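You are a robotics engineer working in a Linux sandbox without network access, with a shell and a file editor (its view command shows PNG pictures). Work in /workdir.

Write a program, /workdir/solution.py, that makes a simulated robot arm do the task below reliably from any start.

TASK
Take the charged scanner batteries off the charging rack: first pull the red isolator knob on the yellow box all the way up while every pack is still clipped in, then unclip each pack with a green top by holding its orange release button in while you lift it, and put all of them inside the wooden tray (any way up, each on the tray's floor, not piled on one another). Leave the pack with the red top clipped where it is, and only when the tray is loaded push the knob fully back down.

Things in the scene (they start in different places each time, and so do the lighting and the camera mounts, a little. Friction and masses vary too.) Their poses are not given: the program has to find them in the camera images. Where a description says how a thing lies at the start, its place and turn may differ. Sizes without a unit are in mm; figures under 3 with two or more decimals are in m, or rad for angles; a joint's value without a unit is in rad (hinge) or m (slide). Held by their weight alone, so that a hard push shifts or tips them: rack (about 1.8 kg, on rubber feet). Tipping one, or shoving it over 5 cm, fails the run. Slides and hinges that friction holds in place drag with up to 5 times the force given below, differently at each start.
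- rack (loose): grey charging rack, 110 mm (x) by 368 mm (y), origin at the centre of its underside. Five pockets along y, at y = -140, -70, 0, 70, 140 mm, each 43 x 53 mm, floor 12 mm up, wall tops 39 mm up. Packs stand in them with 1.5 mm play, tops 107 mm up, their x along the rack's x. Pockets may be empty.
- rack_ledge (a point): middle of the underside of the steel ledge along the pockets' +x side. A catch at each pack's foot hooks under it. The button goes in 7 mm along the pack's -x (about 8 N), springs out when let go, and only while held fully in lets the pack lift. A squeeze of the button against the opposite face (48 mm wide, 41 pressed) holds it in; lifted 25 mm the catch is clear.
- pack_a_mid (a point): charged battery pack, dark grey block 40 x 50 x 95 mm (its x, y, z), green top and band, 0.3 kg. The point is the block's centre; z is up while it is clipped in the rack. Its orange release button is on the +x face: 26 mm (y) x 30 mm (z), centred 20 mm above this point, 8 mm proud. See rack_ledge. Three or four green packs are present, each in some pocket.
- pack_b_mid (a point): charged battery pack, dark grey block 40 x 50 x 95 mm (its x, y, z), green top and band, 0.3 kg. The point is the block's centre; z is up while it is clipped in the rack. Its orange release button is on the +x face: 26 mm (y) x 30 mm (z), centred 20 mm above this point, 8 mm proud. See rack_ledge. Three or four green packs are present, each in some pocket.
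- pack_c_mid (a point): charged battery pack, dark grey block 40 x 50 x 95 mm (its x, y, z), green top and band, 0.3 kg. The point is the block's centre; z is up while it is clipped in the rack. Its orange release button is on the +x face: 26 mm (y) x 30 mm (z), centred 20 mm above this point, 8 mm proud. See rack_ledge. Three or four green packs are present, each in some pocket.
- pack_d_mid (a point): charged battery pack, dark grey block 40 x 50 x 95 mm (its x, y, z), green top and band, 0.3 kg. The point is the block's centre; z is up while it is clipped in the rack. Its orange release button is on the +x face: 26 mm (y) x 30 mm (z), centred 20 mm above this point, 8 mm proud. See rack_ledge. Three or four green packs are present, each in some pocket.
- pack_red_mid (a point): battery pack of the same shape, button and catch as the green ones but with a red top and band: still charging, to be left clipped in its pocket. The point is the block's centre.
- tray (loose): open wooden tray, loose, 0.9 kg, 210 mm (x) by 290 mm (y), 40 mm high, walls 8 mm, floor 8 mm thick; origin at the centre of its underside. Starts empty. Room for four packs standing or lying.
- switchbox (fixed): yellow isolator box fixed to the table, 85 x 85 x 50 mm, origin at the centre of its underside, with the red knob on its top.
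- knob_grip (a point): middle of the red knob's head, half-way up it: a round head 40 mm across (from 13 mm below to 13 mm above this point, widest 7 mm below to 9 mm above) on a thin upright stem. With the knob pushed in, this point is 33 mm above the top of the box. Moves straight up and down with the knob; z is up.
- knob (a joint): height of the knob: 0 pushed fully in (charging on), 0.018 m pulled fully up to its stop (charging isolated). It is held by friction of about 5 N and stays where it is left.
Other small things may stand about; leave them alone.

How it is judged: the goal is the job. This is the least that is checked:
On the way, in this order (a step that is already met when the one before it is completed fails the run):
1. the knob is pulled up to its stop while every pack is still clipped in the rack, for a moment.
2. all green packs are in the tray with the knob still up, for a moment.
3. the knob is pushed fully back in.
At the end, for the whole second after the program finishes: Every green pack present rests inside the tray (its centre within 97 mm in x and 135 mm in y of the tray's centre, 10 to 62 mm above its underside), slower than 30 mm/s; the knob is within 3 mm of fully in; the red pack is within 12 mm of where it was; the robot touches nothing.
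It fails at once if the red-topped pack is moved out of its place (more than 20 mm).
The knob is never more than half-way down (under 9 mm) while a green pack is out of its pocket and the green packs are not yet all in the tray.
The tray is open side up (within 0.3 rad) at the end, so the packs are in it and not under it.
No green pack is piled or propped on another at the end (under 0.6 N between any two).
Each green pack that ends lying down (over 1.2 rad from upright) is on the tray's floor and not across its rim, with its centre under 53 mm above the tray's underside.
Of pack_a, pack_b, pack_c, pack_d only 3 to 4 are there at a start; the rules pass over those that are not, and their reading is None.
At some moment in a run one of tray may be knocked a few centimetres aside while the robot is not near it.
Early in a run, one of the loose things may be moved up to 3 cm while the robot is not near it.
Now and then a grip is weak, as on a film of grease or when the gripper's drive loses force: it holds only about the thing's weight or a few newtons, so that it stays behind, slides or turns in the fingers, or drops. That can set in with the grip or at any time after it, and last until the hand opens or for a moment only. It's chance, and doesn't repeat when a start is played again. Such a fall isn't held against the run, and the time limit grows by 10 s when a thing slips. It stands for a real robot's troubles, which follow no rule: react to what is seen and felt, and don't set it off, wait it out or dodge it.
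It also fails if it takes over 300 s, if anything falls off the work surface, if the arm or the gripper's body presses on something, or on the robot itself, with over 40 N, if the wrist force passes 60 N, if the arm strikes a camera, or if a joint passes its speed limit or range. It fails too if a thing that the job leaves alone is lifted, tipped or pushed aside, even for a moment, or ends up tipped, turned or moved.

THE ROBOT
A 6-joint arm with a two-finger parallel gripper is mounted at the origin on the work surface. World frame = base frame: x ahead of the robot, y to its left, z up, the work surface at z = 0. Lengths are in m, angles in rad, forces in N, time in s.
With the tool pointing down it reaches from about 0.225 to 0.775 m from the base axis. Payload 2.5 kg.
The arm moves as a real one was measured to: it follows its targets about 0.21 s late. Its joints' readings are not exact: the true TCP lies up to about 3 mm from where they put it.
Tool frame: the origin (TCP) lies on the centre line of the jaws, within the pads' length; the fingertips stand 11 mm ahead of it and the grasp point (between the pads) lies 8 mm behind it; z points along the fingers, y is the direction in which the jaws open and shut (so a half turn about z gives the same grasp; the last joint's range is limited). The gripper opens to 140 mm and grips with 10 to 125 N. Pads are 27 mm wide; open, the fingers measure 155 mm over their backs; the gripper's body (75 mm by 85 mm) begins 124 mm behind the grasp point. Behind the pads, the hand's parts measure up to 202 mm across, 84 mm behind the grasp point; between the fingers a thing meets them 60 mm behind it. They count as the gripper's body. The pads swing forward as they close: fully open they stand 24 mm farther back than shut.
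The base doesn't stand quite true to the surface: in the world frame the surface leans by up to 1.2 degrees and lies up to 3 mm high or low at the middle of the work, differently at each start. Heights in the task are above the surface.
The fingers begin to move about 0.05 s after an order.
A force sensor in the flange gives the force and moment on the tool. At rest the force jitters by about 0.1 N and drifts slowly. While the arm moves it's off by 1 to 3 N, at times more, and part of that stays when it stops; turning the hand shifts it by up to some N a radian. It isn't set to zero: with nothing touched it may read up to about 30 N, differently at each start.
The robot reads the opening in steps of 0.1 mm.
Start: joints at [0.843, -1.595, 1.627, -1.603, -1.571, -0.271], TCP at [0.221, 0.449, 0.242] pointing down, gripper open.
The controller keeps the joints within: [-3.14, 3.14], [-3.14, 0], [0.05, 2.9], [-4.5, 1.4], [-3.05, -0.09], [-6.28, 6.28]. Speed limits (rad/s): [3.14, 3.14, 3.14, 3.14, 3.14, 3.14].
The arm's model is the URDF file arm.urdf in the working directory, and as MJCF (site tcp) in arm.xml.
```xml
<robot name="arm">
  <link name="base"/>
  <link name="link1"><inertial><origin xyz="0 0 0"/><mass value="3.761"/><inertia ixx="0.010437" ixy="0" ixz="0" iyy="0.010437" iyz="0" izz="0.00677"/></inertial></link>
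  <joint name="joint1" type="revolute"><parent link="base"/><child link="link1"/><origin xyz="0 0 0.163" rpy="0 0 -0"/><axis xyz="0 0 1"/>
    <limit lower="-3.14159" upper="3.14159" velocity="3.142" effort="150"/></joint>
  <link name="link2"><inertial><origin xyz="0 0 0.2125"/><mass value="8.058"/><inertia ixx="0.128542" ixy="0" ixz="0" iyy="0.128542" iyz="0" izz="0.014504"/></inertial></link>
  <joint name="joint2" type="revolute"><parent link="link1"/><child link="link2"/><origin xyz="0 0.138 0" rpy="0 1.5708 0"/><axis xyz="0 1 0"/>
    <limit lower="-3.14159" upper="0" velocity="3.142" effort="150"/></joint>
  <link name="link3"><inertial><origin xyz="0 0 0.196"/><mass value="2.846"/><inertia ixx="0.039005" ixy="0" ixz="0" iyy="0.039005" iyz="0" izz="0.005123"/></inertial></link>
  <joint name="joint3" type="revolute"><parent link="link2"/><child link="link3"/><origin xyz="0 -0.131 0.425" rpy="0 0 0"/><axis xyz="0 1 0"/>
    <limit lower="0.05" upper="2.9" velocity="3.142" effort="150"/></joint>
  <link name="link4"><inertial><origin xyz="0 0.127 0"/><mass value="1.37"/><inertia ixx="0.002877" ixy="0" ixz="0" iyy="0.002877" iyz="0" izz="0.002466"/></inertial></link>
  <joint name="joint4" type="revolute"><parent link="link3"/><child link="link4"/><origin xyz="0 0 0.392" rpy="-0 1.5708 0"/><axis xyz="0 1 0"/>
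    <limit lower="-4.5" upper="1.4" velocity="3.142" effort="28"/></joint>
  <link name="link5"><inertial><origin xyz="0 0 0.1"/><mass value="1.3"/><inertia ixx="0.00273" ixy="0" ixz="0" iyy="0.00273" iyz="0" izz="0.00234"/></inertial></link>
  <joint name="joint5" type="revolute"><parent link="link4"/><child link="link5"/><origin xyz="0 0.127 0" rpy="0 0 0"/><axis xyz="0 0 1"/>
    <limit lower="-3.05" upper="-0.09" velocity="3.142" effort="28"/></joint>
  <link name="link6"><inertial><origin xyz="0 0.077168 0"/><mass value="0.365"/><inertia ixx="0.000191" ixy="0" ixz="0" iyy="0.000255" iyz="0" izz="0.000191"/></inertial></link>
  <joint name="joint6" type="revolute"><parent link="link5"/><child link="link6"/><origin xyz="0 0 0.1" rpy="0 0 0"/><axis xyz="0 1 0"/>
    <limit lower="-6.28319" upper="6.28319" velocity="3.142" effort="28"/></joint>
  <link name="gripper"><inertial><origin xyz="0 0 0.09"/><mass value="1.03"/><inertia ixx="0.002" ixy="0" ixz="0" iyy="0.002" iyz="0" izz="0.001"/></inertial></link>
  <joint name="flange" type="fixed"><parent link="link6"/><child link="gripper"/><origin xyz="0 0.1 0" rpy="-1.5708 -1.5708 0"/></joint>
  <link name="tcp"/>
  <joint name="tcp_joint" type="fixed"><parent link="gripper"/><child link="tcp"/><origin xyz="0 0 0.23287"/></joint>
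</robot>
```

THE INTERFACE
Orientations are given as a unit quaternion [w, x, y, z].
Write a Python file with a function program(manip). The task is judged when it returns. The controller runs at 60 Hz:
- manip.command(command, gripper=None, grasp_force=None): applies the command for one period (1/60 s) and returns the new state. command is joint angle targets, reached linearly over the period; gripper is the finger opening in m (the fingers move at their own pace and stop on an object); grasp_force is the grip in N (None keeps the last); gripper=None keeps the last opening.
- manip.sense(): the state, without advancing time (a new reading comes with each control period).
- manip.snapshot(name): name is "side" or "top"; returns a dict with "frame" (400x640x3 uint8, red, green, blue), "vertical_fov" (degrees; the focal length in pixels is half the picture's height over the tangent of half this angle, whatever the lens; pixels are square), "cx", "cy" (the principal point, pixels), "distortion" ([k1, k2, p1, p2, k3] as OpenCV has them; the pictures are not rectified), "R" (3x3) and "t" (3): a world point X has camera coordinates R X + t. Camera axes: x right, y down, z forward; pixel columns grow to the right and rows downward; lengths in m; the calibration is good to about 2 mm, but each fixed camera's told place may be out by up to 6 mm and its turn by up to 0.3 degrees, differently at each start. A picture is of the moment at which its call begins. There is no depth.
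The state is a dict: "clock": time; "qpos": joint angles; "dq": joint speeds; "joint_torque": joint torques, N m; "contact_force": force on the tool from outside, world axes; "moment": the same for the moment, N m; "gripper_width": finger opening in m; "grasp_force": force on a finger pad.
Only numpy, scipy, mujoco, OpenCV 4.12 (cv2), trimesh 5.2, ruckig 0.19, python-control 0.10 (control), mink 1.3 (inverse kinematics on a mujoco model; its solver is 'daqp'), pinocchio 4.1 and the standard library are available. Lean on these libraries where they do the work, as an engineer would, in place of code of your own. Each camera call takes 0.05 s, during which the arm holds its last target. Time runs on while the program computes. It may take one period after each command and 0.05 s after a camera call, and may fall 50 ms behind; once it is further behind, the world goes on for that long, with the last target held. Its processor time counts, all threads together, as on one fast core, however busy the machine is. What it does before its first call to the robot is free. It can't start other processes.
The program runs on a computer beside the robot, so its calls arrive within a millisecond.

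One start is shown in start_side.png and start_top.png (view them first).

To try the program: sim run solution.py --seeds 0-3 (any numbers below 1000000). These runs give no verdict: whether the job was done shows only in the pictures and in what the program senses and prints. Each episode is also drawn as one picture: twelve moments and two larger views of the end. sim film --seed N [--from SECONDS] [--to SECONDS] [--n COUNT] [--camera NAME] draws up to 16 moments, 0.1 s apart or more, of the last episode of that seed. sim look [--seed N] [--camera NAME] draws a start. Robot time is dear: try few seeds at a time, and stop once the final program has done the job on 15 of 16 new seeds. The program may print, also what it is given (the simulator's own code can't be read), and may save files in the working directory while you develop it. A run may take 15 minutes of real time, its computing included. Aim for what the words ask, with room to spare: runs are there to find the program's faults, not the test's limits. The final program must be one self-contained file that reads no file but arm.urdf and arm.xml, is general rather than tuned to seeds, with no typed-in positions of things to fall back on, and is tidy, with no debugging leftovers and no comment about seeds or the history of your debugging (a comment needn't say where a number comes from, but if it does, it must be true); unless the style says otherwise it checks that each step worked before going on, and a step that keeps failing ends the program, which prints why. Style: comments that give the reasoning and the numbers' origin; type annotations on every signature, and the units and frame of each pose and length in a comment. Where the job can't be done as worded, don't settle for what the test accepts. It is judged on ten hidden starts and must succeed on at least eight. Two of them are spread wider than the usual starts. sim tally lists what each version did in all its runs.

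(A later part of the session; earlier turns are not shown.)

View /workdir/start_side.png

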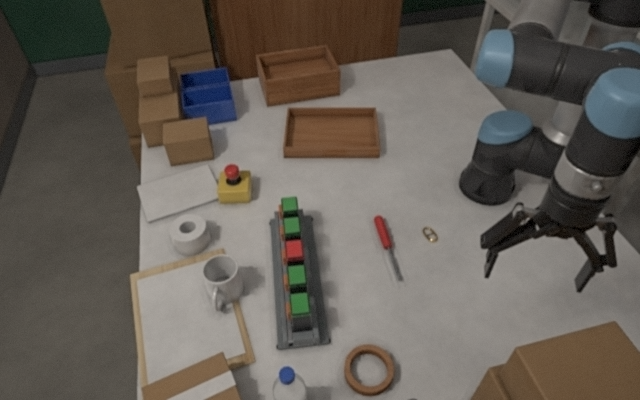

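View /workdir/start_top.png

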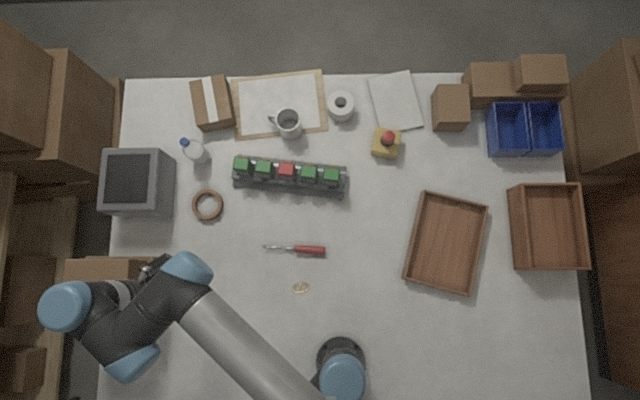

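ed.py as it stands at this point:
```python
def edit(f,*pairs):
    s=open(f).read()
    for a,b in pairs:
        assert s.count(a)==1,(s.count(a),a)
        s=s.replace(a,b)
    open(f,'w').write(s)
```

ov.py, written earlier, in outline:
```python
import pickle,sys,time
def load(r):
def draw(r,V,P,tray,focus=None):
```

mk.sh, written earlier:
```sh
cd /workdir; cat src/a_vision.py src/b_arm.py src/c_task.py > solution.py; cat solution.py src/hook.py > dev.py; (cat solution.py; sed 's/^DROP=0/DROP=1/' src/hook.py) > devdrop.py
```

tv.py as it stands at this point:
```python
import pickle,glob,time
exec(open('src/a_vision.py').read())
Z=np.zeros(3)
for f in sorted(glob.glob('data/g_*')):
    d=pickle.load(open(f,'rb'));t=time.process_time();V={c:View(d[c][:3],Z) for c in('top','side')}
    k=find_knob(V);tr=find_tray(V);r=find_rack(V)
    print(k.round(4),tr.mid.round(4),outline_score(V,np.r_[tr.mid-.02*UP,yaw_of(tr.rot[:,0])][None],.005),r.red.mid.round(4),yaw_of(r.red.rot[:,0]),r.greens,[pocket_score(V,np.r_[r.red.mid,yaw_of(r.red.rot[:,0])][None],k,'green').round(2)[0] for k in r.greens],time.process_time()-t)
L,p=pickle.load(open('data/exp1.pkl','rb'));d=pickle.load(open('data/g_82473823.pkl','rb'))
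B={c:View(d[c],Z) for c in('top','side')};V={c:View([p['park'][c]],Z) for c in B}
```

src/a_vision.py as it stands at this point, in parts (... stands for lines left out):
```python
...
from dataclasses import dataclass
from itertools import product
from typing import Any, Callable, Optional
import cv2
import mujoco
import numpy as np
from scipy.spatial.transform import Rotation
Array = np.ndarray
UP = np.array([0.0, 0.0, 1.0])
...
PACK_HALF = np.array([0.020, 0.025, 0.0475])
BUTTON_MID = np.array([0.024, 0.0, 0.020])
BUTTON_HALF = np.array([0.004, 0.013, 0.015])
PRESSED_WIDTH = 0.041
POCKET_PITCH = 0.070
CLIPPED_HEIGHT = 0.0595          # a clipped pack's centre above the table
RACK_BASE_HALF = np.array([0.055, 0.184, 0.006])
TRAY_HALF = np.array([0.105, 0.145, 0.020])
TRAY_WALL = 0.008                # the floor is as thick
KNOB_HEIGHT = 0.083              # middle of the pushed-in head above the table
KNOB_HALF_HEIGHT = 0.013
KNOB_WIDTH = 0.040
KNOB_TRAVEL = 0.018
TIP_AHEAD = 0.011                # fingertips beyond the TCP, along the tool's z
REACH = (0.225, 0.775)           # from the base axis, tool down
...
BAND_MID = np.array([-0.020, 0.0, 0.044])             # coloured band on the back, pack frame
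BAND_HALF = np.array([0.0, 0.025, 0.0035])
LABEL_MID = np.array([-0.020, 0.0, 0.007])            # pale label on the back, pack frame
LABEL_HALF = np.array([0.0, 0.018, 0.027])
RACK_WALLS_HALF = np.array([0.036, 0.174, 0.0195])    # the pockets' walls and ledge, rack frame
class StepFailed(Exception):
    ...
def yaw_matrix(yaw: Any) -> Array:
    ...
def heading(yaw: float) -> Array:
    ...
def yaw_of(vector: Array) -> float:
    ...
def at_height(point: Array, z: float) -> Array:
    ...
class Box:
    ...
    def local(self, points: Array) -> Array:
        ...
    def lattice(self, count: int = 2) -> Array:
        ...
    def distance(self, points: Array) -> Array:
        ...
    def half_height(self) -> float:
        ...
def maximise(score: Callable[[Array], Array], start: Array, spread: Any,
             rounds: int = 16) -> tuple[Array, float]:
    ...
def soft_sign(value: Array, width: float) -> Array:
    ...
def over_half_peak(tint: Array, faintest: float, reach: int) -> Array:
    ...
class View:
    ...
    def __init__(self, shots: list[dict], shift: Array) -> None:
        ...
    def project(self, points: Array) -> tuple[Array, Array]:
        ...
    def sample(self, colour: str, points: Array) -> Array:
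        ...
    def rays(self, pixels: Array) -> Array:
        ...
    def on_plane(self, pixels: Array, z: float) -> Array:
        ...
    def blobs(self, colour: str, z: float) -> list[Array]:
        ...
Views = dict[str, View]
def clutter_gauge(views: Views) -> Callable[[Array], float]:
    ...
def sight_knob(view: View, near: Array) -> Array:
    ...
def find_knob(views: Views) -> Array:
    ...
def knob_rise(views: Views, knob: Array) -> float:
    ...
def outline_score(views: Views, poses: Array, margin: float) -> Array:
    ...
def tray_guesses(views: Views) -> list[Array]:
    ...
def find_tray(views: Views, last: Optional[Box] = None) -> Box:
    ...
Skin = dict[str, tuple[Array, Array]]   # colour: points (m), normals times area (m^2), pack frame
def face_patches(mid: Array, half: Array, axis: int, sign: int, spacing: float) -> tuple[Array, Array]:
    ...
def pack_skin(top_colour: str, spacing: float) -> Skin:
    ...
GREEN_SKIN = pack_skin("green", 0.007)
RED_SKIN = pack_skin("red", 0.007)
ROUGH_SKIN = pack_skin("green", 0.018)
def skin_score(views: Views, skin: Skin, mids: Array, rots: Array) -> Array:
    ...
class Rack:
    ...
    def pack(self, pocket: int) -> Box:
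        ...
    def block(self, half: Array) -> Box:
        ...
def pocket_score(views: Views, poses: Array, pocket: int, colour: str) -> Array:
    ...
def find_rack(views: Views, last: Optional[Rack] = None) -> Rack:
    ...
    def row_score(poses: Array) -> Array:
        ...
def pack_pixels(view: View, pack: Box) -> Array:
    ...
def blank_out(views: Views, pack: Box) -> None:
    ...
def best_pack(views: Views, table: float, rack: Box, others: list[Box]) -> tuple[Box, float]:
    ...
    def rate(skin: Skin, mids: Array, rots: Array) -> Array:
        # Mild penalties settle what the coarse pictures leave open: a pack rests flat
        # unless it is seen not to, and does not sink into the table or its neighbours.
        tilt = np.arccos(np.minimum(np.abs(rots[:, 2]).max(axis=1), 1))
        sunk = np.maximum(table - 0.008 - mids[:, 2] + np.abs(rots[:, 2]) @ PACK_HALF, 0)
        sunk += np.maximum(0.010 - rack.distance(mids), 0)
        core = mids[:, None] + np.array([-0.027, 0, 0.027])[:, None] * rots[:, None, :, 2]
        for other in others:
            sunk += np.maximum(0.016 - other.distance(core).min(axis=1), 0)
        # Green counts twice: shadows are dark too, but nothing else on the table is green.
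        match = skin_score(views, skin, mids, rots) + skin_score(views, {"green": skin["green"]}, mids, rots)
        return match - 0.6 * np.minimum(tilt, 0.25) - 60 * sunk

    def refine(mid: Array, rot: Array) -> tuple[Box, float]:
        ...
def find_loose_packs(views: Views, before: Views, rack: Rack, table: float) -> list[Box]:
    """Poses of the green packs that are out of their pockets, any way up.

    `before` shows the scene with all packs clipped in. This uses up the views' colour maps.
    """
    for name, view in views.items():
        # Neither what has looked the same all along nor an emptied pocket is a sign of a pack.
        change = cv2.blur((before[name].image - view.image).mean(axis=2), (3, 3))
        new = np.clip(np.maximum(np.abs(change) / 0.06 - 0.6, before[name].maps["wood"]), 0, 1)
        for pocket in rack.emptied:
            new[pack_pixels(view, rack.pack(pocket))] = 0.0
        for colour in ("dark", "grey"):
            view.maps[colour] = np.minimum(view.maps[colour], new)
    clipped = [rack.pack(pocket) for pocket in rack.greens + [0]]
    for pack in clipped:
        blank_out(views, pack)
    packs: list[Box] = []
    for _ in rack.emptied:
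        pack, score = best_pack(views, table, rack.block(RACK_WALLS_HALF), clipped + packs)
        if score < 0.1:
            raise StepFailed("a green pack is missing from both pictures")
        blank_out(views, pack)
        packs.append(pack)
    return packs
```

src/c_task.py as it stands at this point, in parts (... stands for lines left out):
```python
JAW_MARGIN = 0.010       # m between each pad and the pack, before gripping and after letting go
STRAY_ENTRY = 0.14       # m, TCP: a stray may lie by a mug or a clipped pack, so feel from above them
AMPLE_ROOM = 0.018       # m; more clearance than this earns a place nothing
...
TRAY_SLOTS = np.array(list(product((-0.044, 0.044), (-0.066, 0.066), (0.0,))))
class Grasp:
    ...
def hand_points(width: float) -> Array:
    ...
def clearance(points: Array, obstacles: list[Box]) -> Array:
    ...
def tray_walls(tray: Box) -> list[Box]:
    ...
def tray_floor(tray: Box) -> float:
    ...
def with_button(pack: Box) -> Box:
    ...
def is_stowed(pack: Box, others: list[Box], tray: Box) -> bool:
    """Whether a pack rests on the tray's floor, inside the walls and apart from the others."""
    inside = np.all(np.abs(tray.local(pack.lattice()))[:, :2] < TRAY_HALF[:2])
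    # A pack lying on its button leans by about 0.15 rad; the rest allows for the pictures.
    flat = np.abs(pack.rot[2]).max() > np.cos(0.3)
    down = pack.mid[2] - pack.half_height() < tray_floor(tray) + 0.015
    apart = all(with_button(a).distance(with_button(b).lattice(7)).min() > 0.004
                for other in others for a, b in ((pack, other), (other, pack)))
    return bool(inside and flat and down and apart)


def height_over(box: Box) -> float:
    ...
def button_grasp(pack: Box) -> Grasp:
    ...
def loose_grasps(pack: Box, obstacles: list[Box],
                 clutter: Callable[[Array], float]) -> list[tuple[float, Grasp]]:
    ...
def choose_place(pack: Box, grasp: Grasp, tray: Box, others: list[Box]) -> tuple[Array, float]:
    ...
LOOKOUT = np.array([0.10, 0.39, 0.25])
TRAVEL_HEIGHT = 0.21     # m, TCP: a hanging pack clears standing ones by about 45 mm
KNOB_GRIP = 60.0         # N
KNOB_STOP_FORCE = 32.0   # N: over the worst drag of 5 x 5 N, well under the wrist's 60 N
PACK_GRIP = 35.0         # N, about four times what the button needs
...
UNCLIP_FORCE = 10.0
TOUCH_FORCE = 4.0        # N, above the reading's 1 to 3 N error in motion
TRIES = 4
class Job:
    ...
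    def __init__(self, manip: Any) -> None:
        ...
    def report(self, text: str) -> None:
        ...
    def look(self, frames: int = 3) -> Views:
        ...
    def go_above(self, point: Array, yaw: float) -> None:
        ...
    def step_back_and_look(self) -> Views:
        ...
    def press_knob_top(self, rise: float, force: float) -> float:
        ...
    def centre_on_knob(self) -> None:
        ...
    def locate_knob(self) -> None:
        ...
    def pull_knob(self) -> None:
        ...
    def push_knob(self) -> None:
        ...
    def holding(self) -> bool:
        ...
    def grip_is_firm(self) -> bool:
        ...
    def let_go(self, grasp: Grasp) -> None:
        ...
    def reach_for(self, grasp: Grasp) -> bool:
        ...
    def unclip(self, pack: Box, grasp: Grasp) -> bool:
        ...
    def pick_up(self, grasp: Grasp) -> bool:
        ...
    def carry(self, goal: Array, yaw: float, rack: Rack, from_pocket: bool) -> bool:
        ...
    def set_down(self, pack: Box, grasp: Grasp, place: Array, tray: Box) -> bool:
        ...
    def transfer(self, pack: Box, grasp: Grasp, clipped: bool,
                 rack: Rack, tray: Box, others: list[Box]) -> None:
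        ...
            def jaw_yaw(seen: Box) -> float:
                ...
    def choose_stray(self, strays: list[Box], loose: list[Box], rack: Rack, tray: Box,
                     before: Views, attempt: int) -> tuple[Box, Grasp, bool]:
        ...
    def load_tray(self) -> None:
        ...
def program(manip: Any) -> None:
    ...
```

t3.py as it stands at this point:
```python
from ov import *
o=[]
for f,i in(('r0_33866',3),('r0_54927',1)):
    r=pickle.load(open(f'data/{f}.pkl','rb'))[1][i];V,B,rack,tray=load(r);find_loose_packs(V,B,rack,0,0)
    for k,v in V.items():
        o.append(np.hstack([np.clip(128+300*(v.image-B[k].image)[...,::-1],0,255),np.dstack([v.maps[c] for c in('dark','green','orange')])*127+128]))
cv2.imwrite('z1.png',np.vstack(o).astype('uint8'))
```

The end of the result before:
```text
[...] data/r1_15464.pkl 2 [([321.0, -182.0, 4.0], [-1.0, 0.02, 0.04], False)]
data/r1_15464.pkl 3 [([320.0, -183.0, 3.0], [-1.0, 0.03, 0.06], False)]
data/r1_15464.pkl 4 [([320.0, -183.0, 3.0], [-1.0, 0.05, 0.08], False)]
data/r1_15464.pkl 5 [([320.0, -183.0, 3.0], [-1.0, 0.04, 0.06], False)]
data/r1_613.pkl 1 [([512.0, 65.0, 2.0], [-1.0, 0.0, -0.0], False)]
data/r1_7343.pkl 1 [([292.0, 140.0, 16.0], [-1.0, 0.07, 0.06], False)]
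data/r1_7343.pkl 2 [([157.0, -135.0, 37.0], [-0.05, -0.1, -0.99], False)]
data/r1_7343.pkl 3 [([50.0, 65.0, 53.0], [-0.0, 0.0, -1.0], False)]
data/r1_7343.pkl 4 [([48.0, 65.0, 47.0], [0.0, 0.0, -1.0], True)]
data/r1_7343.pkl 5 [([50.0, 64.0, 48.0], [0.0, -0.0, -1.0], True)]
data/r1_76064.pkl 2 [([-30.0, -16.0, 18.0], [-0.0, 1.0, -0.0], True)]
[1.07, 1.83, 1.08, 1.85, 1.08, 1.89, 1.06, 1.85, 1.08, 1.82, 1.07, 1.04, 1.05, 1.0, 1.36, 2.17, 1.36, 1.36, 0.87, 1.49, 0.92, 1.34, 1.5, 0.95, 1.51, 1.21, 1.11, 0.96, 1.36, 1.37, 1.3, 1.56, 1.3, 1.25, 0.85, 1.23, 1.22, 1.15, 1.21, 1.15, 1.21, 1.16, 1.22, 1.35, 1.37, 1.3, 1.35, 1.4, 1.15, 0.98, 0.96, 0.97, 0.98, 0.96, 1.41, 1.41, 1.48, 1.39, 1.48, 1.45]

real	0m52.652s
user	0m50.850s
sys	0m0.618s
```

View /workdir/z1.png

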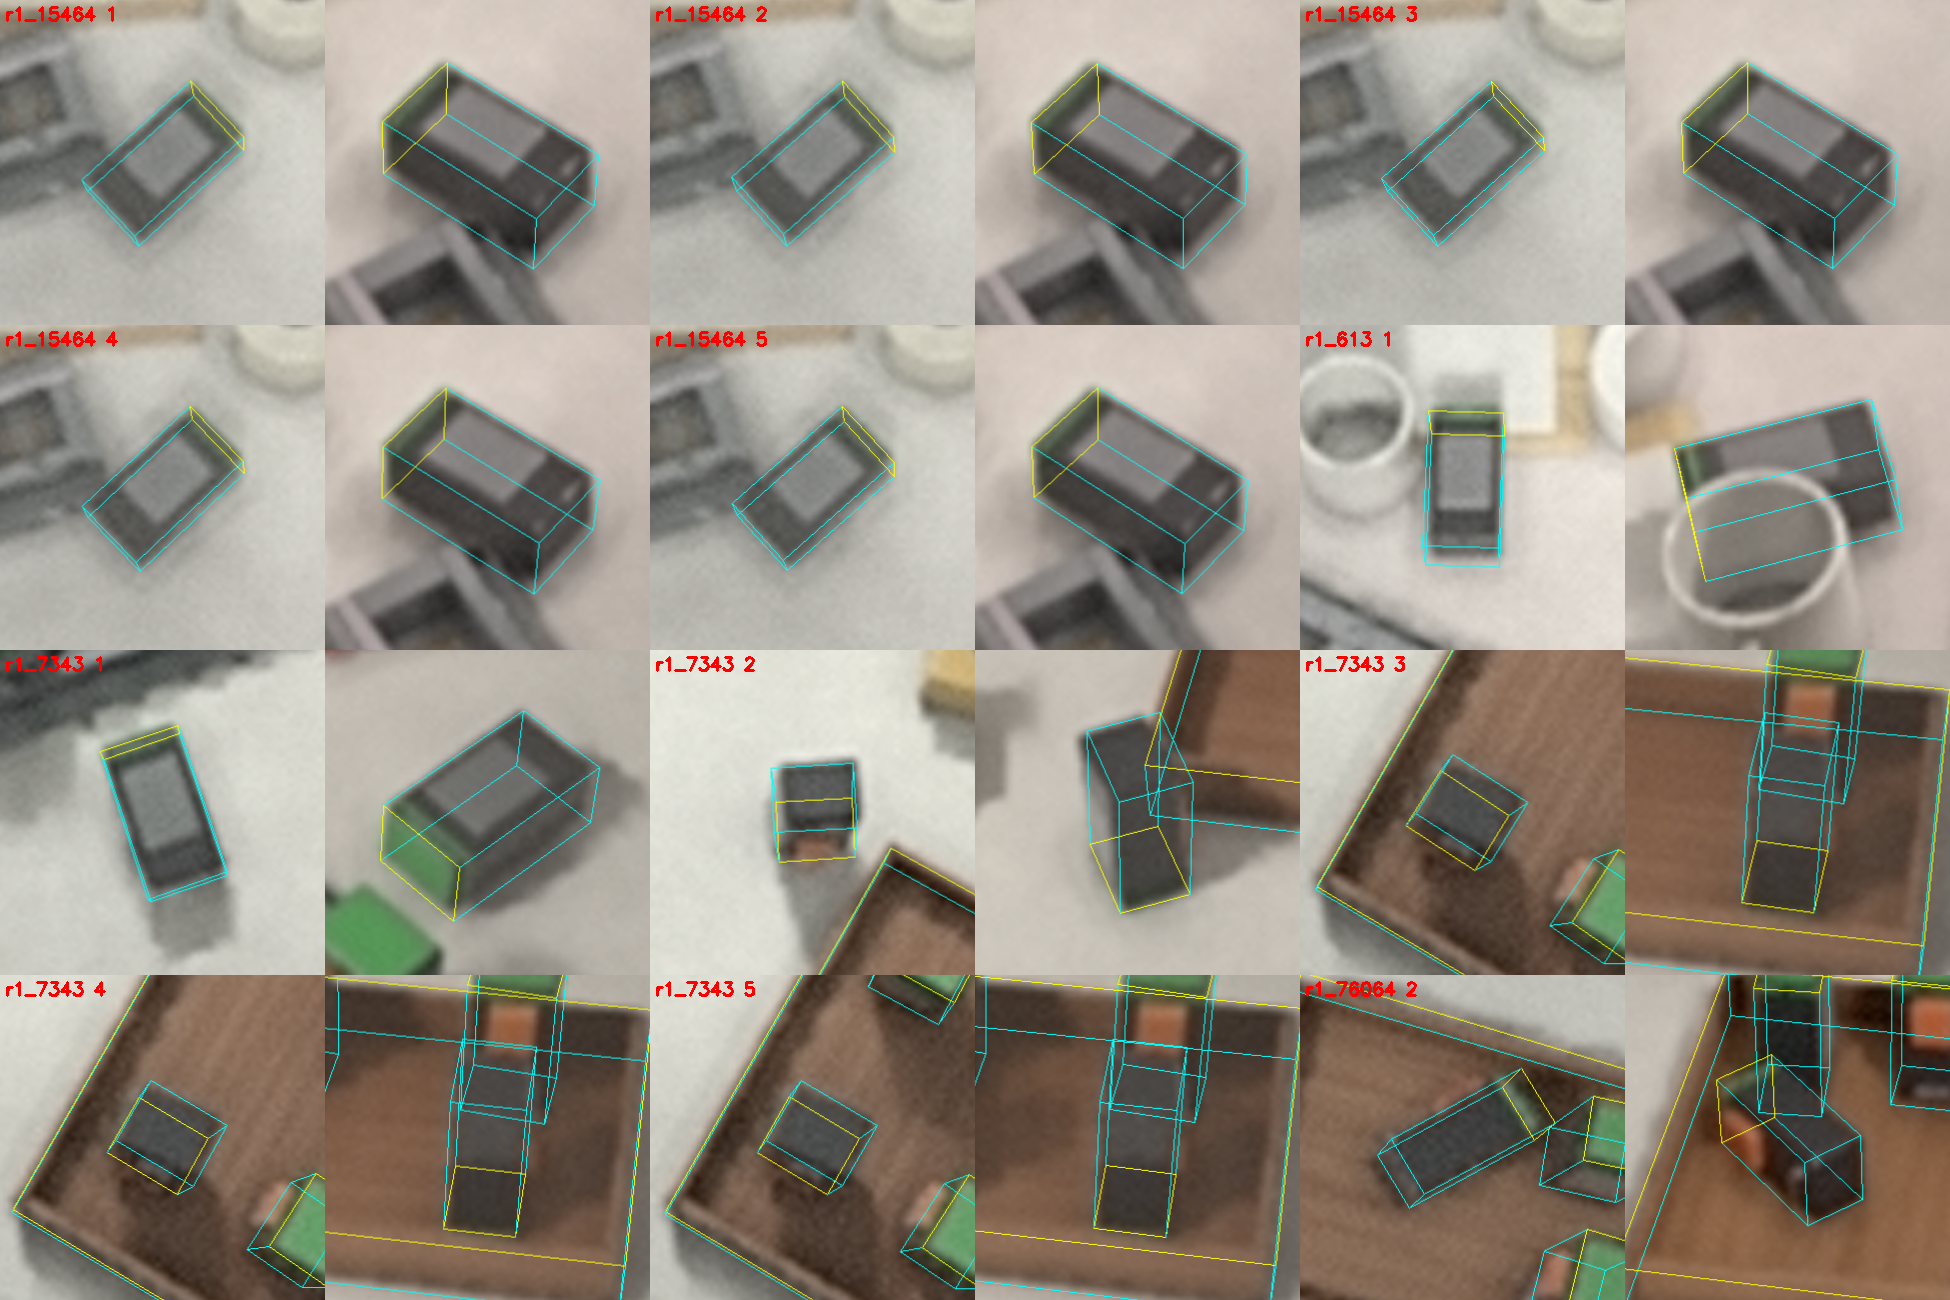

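```bash
cd /workdir; python3 - <<'E'
from ed import edit
edit('src/a_vision.py',
('''a pack rests flat
        # unless it is seen not to,''','''a pack rests flat and
        # low unless it is seen not to,'''),
('''        sunk = np.maximum(table - 0.008 - mids[:, 2] + np.abs(rots[:, 2]) @ PACK_HALF, 0)
''','''        foot = mids[:, 2] - np.abs(rots[:, 2]) @ PACK_HALF - table
        sunk = np.maximum(-0.008 - foot, 0)
'''),
('- 60 * sunk','- 8 * np.clip(foot, 0.012, 0.04) - 60 * sunk'),('if score < 0.1:','if score < 0:'))
edit('src/c_task.py',('''    down = pack.mid[2] - pack.half_height() < tray_floor(tray) + 0.015
''','''    down = pack.mid[2] - pack.half_height() < tray_floor(tray) + 0.022    # the rim is 32 mm up
'''))
E
sh mk.sh
cat > t4.py <<'E'
from ov import *
o=[]
for f,i in(('r1_613',1),('r1_15464',1),('r1_7343',1)):
    r=pickle.load(open(f'data/{f}.pkl','rb'))[1][i];V,B,rack,tray=load(r);P=find_loose_packs(V,B,rack,r['table'])
    p=max(P,key=lambda p:np.linalg.norm(p.mid-tray.mid));c=clutter_gauge(B)
    print(f,loose_grasps(p,[rack.block(RACK_BASE_HALF),rack.block(RACK_WALLS_HALF)],c))
    o.append(np.hstack([np.clip(v.image[...,::-1]*150+v.maps['busy'][...,None]*[0,0,100],0,255) for v in B.values()]))
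cv2.imwrite('z1.png',np.vstack(o[:2]).astype('uint8'))
E
python3 t4.py; sim film --seed 4 --from 66 --to 79 --n 12
```

View /workdir/z1.png

```text
r1_613 [(np.float64(-0.004861333460062511), Grasp(tcp=array([0.67516293, 0.11272206, 0.01964846]), yaw=1.6247787360308839, width=0.05035615060871411, entry=0.14)), (np.float64(0.0017275699640652972), Grasp(tcp=array([0.69912766, 0.11401783, 0.01964846]), yaw=0.05401717346207998, width=0.09522679501292494, entry=0.14))]
r1_15464 [(np.float64(-0.0032037193666564355), Grasp(tcp=array([0.64554493, 0.03839513, 0.0213143 ]), yaw=0.7532746552386221, width=0.05200601461771064, entry=0.14)), (np.float64(0.0003612655875765772), Grasp(tcp=array([0.62920679, 0.05590493, 0.0213143 ]), yaw=-0.8199997639952178, width=0.09806191747752088, entry=0.14))]
r1_7343 [(np.float64(-0.005629773599778802), Grasp(tcp=array([0.33454768, 0.16073468, 0.03163739]), yaw=2.0191712024375477, width=0.053828071990153326, entry=0.14)), (np.float64(-0.0180188181171643), Grasp(tcp=array([0.35618445, 0.17103076, 0.02363739]), yaw=0.44415002300681083, width=0.09776460908960821, entry=0.14))]
picture: /workdir/pics/part_0_4.png
```

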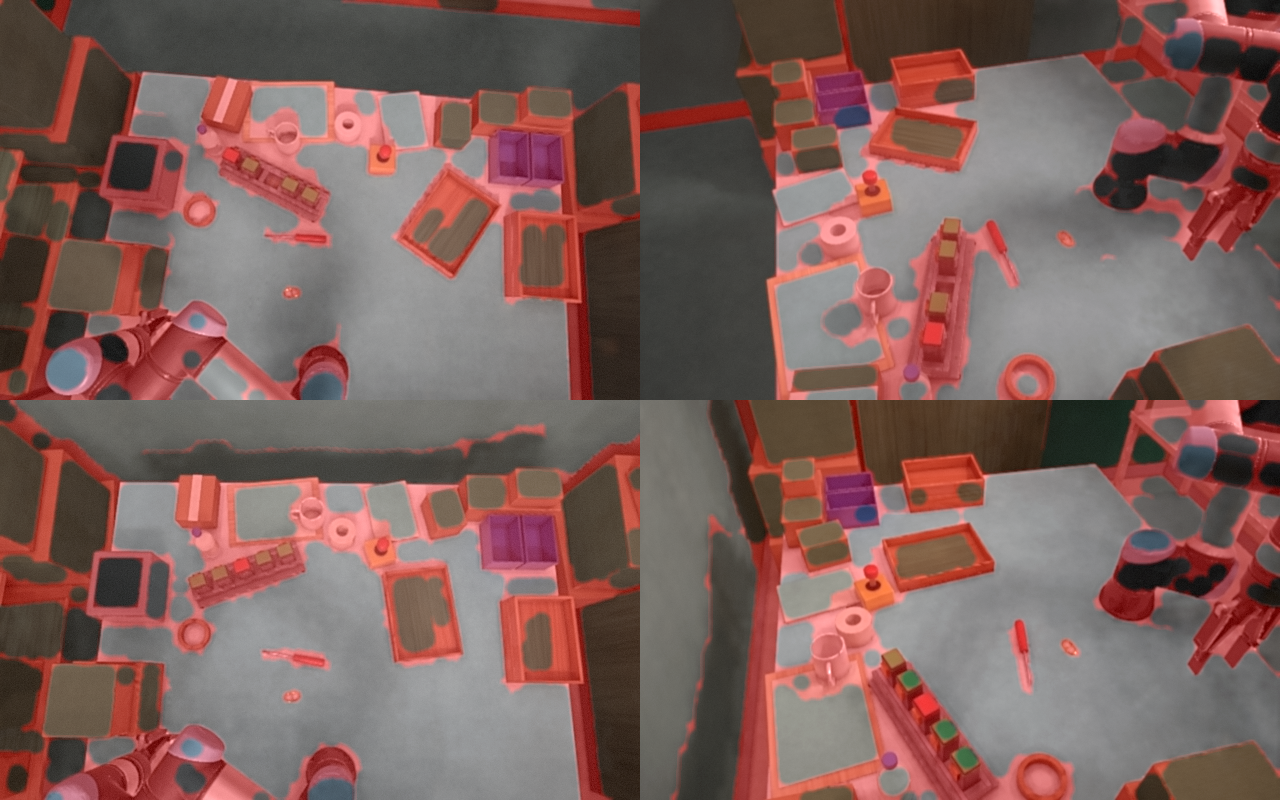

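```bash
cd /workdir; mkdir -p old; mv data/r1_* old/; sim run devdrop.py --seeds 8-11;  OMP_NUM_THREADS=1 python3 ov.py odd data/r1_*
cat > t5.py <<'E'
from ov import *
import glob
for f in glob.glob('data/r*')+glob.glob('old/r*'):
    R=pickle.load(open(f,'rb'))[1]
    if not R: continue
    V,B,rack,tray=load(R[0]);rays=[]
    for v in B.values():
        r,g,b=cv2.split(v.image);v.maps['blue']=((b-g)/(b+.1)-.22)
        c=[p for p in v.blobs('blue',.15) if p[0]>.45 and p[1]>.1]
        if c: d=c[0]-v.eye;rays.append(d/np.linalg.norm(d))
    if len(rays)<2: continue
    A=[np.eye(3)-np.outer(r,r) for r in rays];p=np.linalg.solve(sum(A),sum(a@v.eye for a,v in zip(A,B.values())))
    print(f,p.round(3),rack.block(RACK_BASE_HALF).local(p).round(3))
E
python3 t5.py
```

View /workdir/z1.png

```text
seed 8: ran (134.72 s, 4.83 s of it while the program computed)
  peaks (forces smoothed over 0.04 s; joint_speed as a share of its limit): {'wrist_N': 35.03, 'joint_speed': 0.6}
  printed:
     24.9 s: the knob is up
     41.4 s:   TEST DROP in 3.6
     47.4 s: the pack was not felt to land
     53.6 s: 1 of 3 packs in the tray, 0 astray
     67.0 s: the pack slipped from the fingers
     69.0 s: 1 of 3 packs in the tray, 0 astray
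     85.6 s:   tray score 0.33
     95.8 s: 2 of 3 packs in the tray, 0 astray
    112.8 s:   tray score 0.24
    121.1 s: 3 of 3 packs in the tray, 0 astray
    133.1 s: the knob is down
    key 62389 shifts {'top': array([ 0.,  8., -2.]), 'side': array([ 4.,  6., -8.])}
seed 9: ran (134.17 s, 4.94 s of it while the program computed)
  peaks (forces smoothed over 0.04 s; joint_speed as a share of its limit): {'wrist_N': 36.42, 'joint_speed': 0.46}
  printed:
     23.4 s: the knob is up
     52.3 s:   tray moved [-24. -25.   1.]
     52.3 s: 1 of 3 packs in the tray, 0 astray
     64.2 s:   TEST DROP in 4.4
     70.0 s: the pack was not felt to land
     76.2 s: 1 of 3 packs in the tray, 1 astray
     91.1 s: the pack slipped from the fingers
     95.2 s: 2 of 3 packs in the tray, 0 astray
    111.1 s:   tray score 0.34
    120.9 s: 3 of 3 packs in the tray, 0 astray
    132.6 s: the knob is down
    key 52097 shifts {'top': array([-4., -0., -2.]), 'side': array([-3., -6.,  7.])}
seed 10: ran (136.4 s, 4.62 s of it while the program computed)
  peaks (forces smoothed over 0.04 s; joint_speed as a share of its limit): {'wrist_N': 36.77, 'joint_speed': 0.58}
  printed:
     24.4 s: the knob is up
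     39.6 s:   TEST DROP in 1.9
     42.9 s: the pack slipped from the fingers
     46.9 s: 0 of 3 packs in the tray, 1 astray
     63.2 s:   tray moved [32. 66.  1.]
     73.4 s:   tray moved [33. 67.  2.]
     73.4 s: 1 of 3 packs in the tray, 0 astray
     88.9 s:   tray score 0.32
     99.7 s:   tray score 0.35
     99.7 s: 2 of 3 packs in the tray, 0 astray
    111.9 s:   TEST DROP in 4.6
    115.5 s:   tray score 0.27
    117.5 s: the pack was not felt to land
    123.2 s:   tray score 0.34
    123.2 s: 3 of 3 packs in the tray, 0 astray
    134.8 s: the knob is down
    key 7191 shifts {'top': array([ 0., -0.,  0.]), 'side': array([ 1., -4.,  4.])}
seed 11: ran (135.62 s, 4.91 s of it while the program computed)
  peaks (forces smoothed over 0.04 s; joint_speed as a share of its limit): {'wrist_N': 35.23, 'joint_speed': 0.77}
  printed:
     24.8 s: the knob is up
     40.2 s:   TEST DROP in 6.0
     44.0 s:   tray moved [-15.  32.  -1.]
     51.7 s:   tray moved [-13.  32.   2.]
     51.7 s: 1 of 3 packs in the tray, 0 astray
     63.5 s:   TEST DROP in 1.0
     67.4 s: the pack slipped from the fingers
     71.5 s: 1 of 3 packs in the tray, 1 astray
     98.1 s: 2 of 3 packs in the tray, 0 astray
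    122.2 s: 3 of 3 packs in the tray, 0 astray
    134.0 s: the knob is down
    key 13843 shifts {'top': array([7., 1., 2.]), 'side': array([-7.,  4., -5.])}
seed 8 drawn, picture: /workdir/pics/film_17_8.png
seed 9 drawn, picture: /workdir/pics/film_17_9.png
seed 10 drawn, picture: /workdir/pics/film_17_10.png
seed 11 drawn, picture: /workdir/pics/film_17_11.png
4 run
data/r1_13843.pkl 1 [([452.0, -43.0, 29.0], [0.0, 0.05, 1.0], False)]
data/r1_52097.pkl 1 [([33.0, -92.0, 24.0], [-0.83, -0.1, 0.55], False)]
data/r1_52097.pkl 2 [([28.0, -63.0, 18.0], [-1.0, -0.05, 0.09], True)]
data/r1_52097.pkl 3 [([28.0, -62.0, 17.0], [-1.0, -0.04, 0.07], True)]
data/r1_62389.pkl 0 [([-6.0, -112.0, 14.0], [-0.04, 1.0, 0.05], True)]
data/r1_62389.pkl 1 [([-6.0, -112.0, 15.0], [-0.05, 1.0, 0.07], True)]
data/r1_62389.pkl 2 [([-6.0, -112.0, 14.0], [-0.06, 1.0, 0.07], True)]
data/r1_62389.pkl 3 [([-6.0, -112.0, 15.0], [-0.05, 1.0, 0.07], True)]
data/r1_7191.pkl 0 [([177.0, 23.0, 9.0], [-1.0, -0.0, 0.01], False)]
data/r1_7191.pkl 1 [([-20.0, 65.0, 17.0], [-0.99, 0.06, 0.08], True)]
data/r1_7191.pkl 2 [([-21.0, 64.0, 16.0], [-1.0, 0.05, 0.09], True)]
data/r1_7191.pkl 3 [([-21.0, 64.0, 16.0], [-1.0, 0.05, 0.08], True)]
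[]
data/r1_7191.pkl [0.736 0.441 0.155] [0.004 0.401 0.151]
data/r0_54927.pkl [0.72  0.389 0.15 ] [0.124 0.059 0.15 ]
data/r1_13843.pkl [0.683 0.391 0.15 ] [0.143 0.241 0.151]
data/r0_33866.pkl [0.631 0.417 0.166] [0.216 0.067 0.152]
data/r0_74008.pkl [0.723 0.404 0.165] [0.18  0.167 0.156]
data/r1_52097.pkl [0.66  0.468 0.153] [0.161 0.29  0.148]
data/r1_62389.pkl [0.742 0.44  0.149] [0.255 0.049 0.148]
old/r1_15464.pkl [0.703 0.408 0.155] [0.126 0.089 0.151]
old/r1_7343.pkl [0.714 0.411 0.164] [0.295 0.001 0.154]
old/r1_613.pkl [0.683 0.437 0.157] [0.02  0.242 0.151]
old/r1_76064.pkl [0.669 0.421 0.162] [0.272 0.227 0.156]
```

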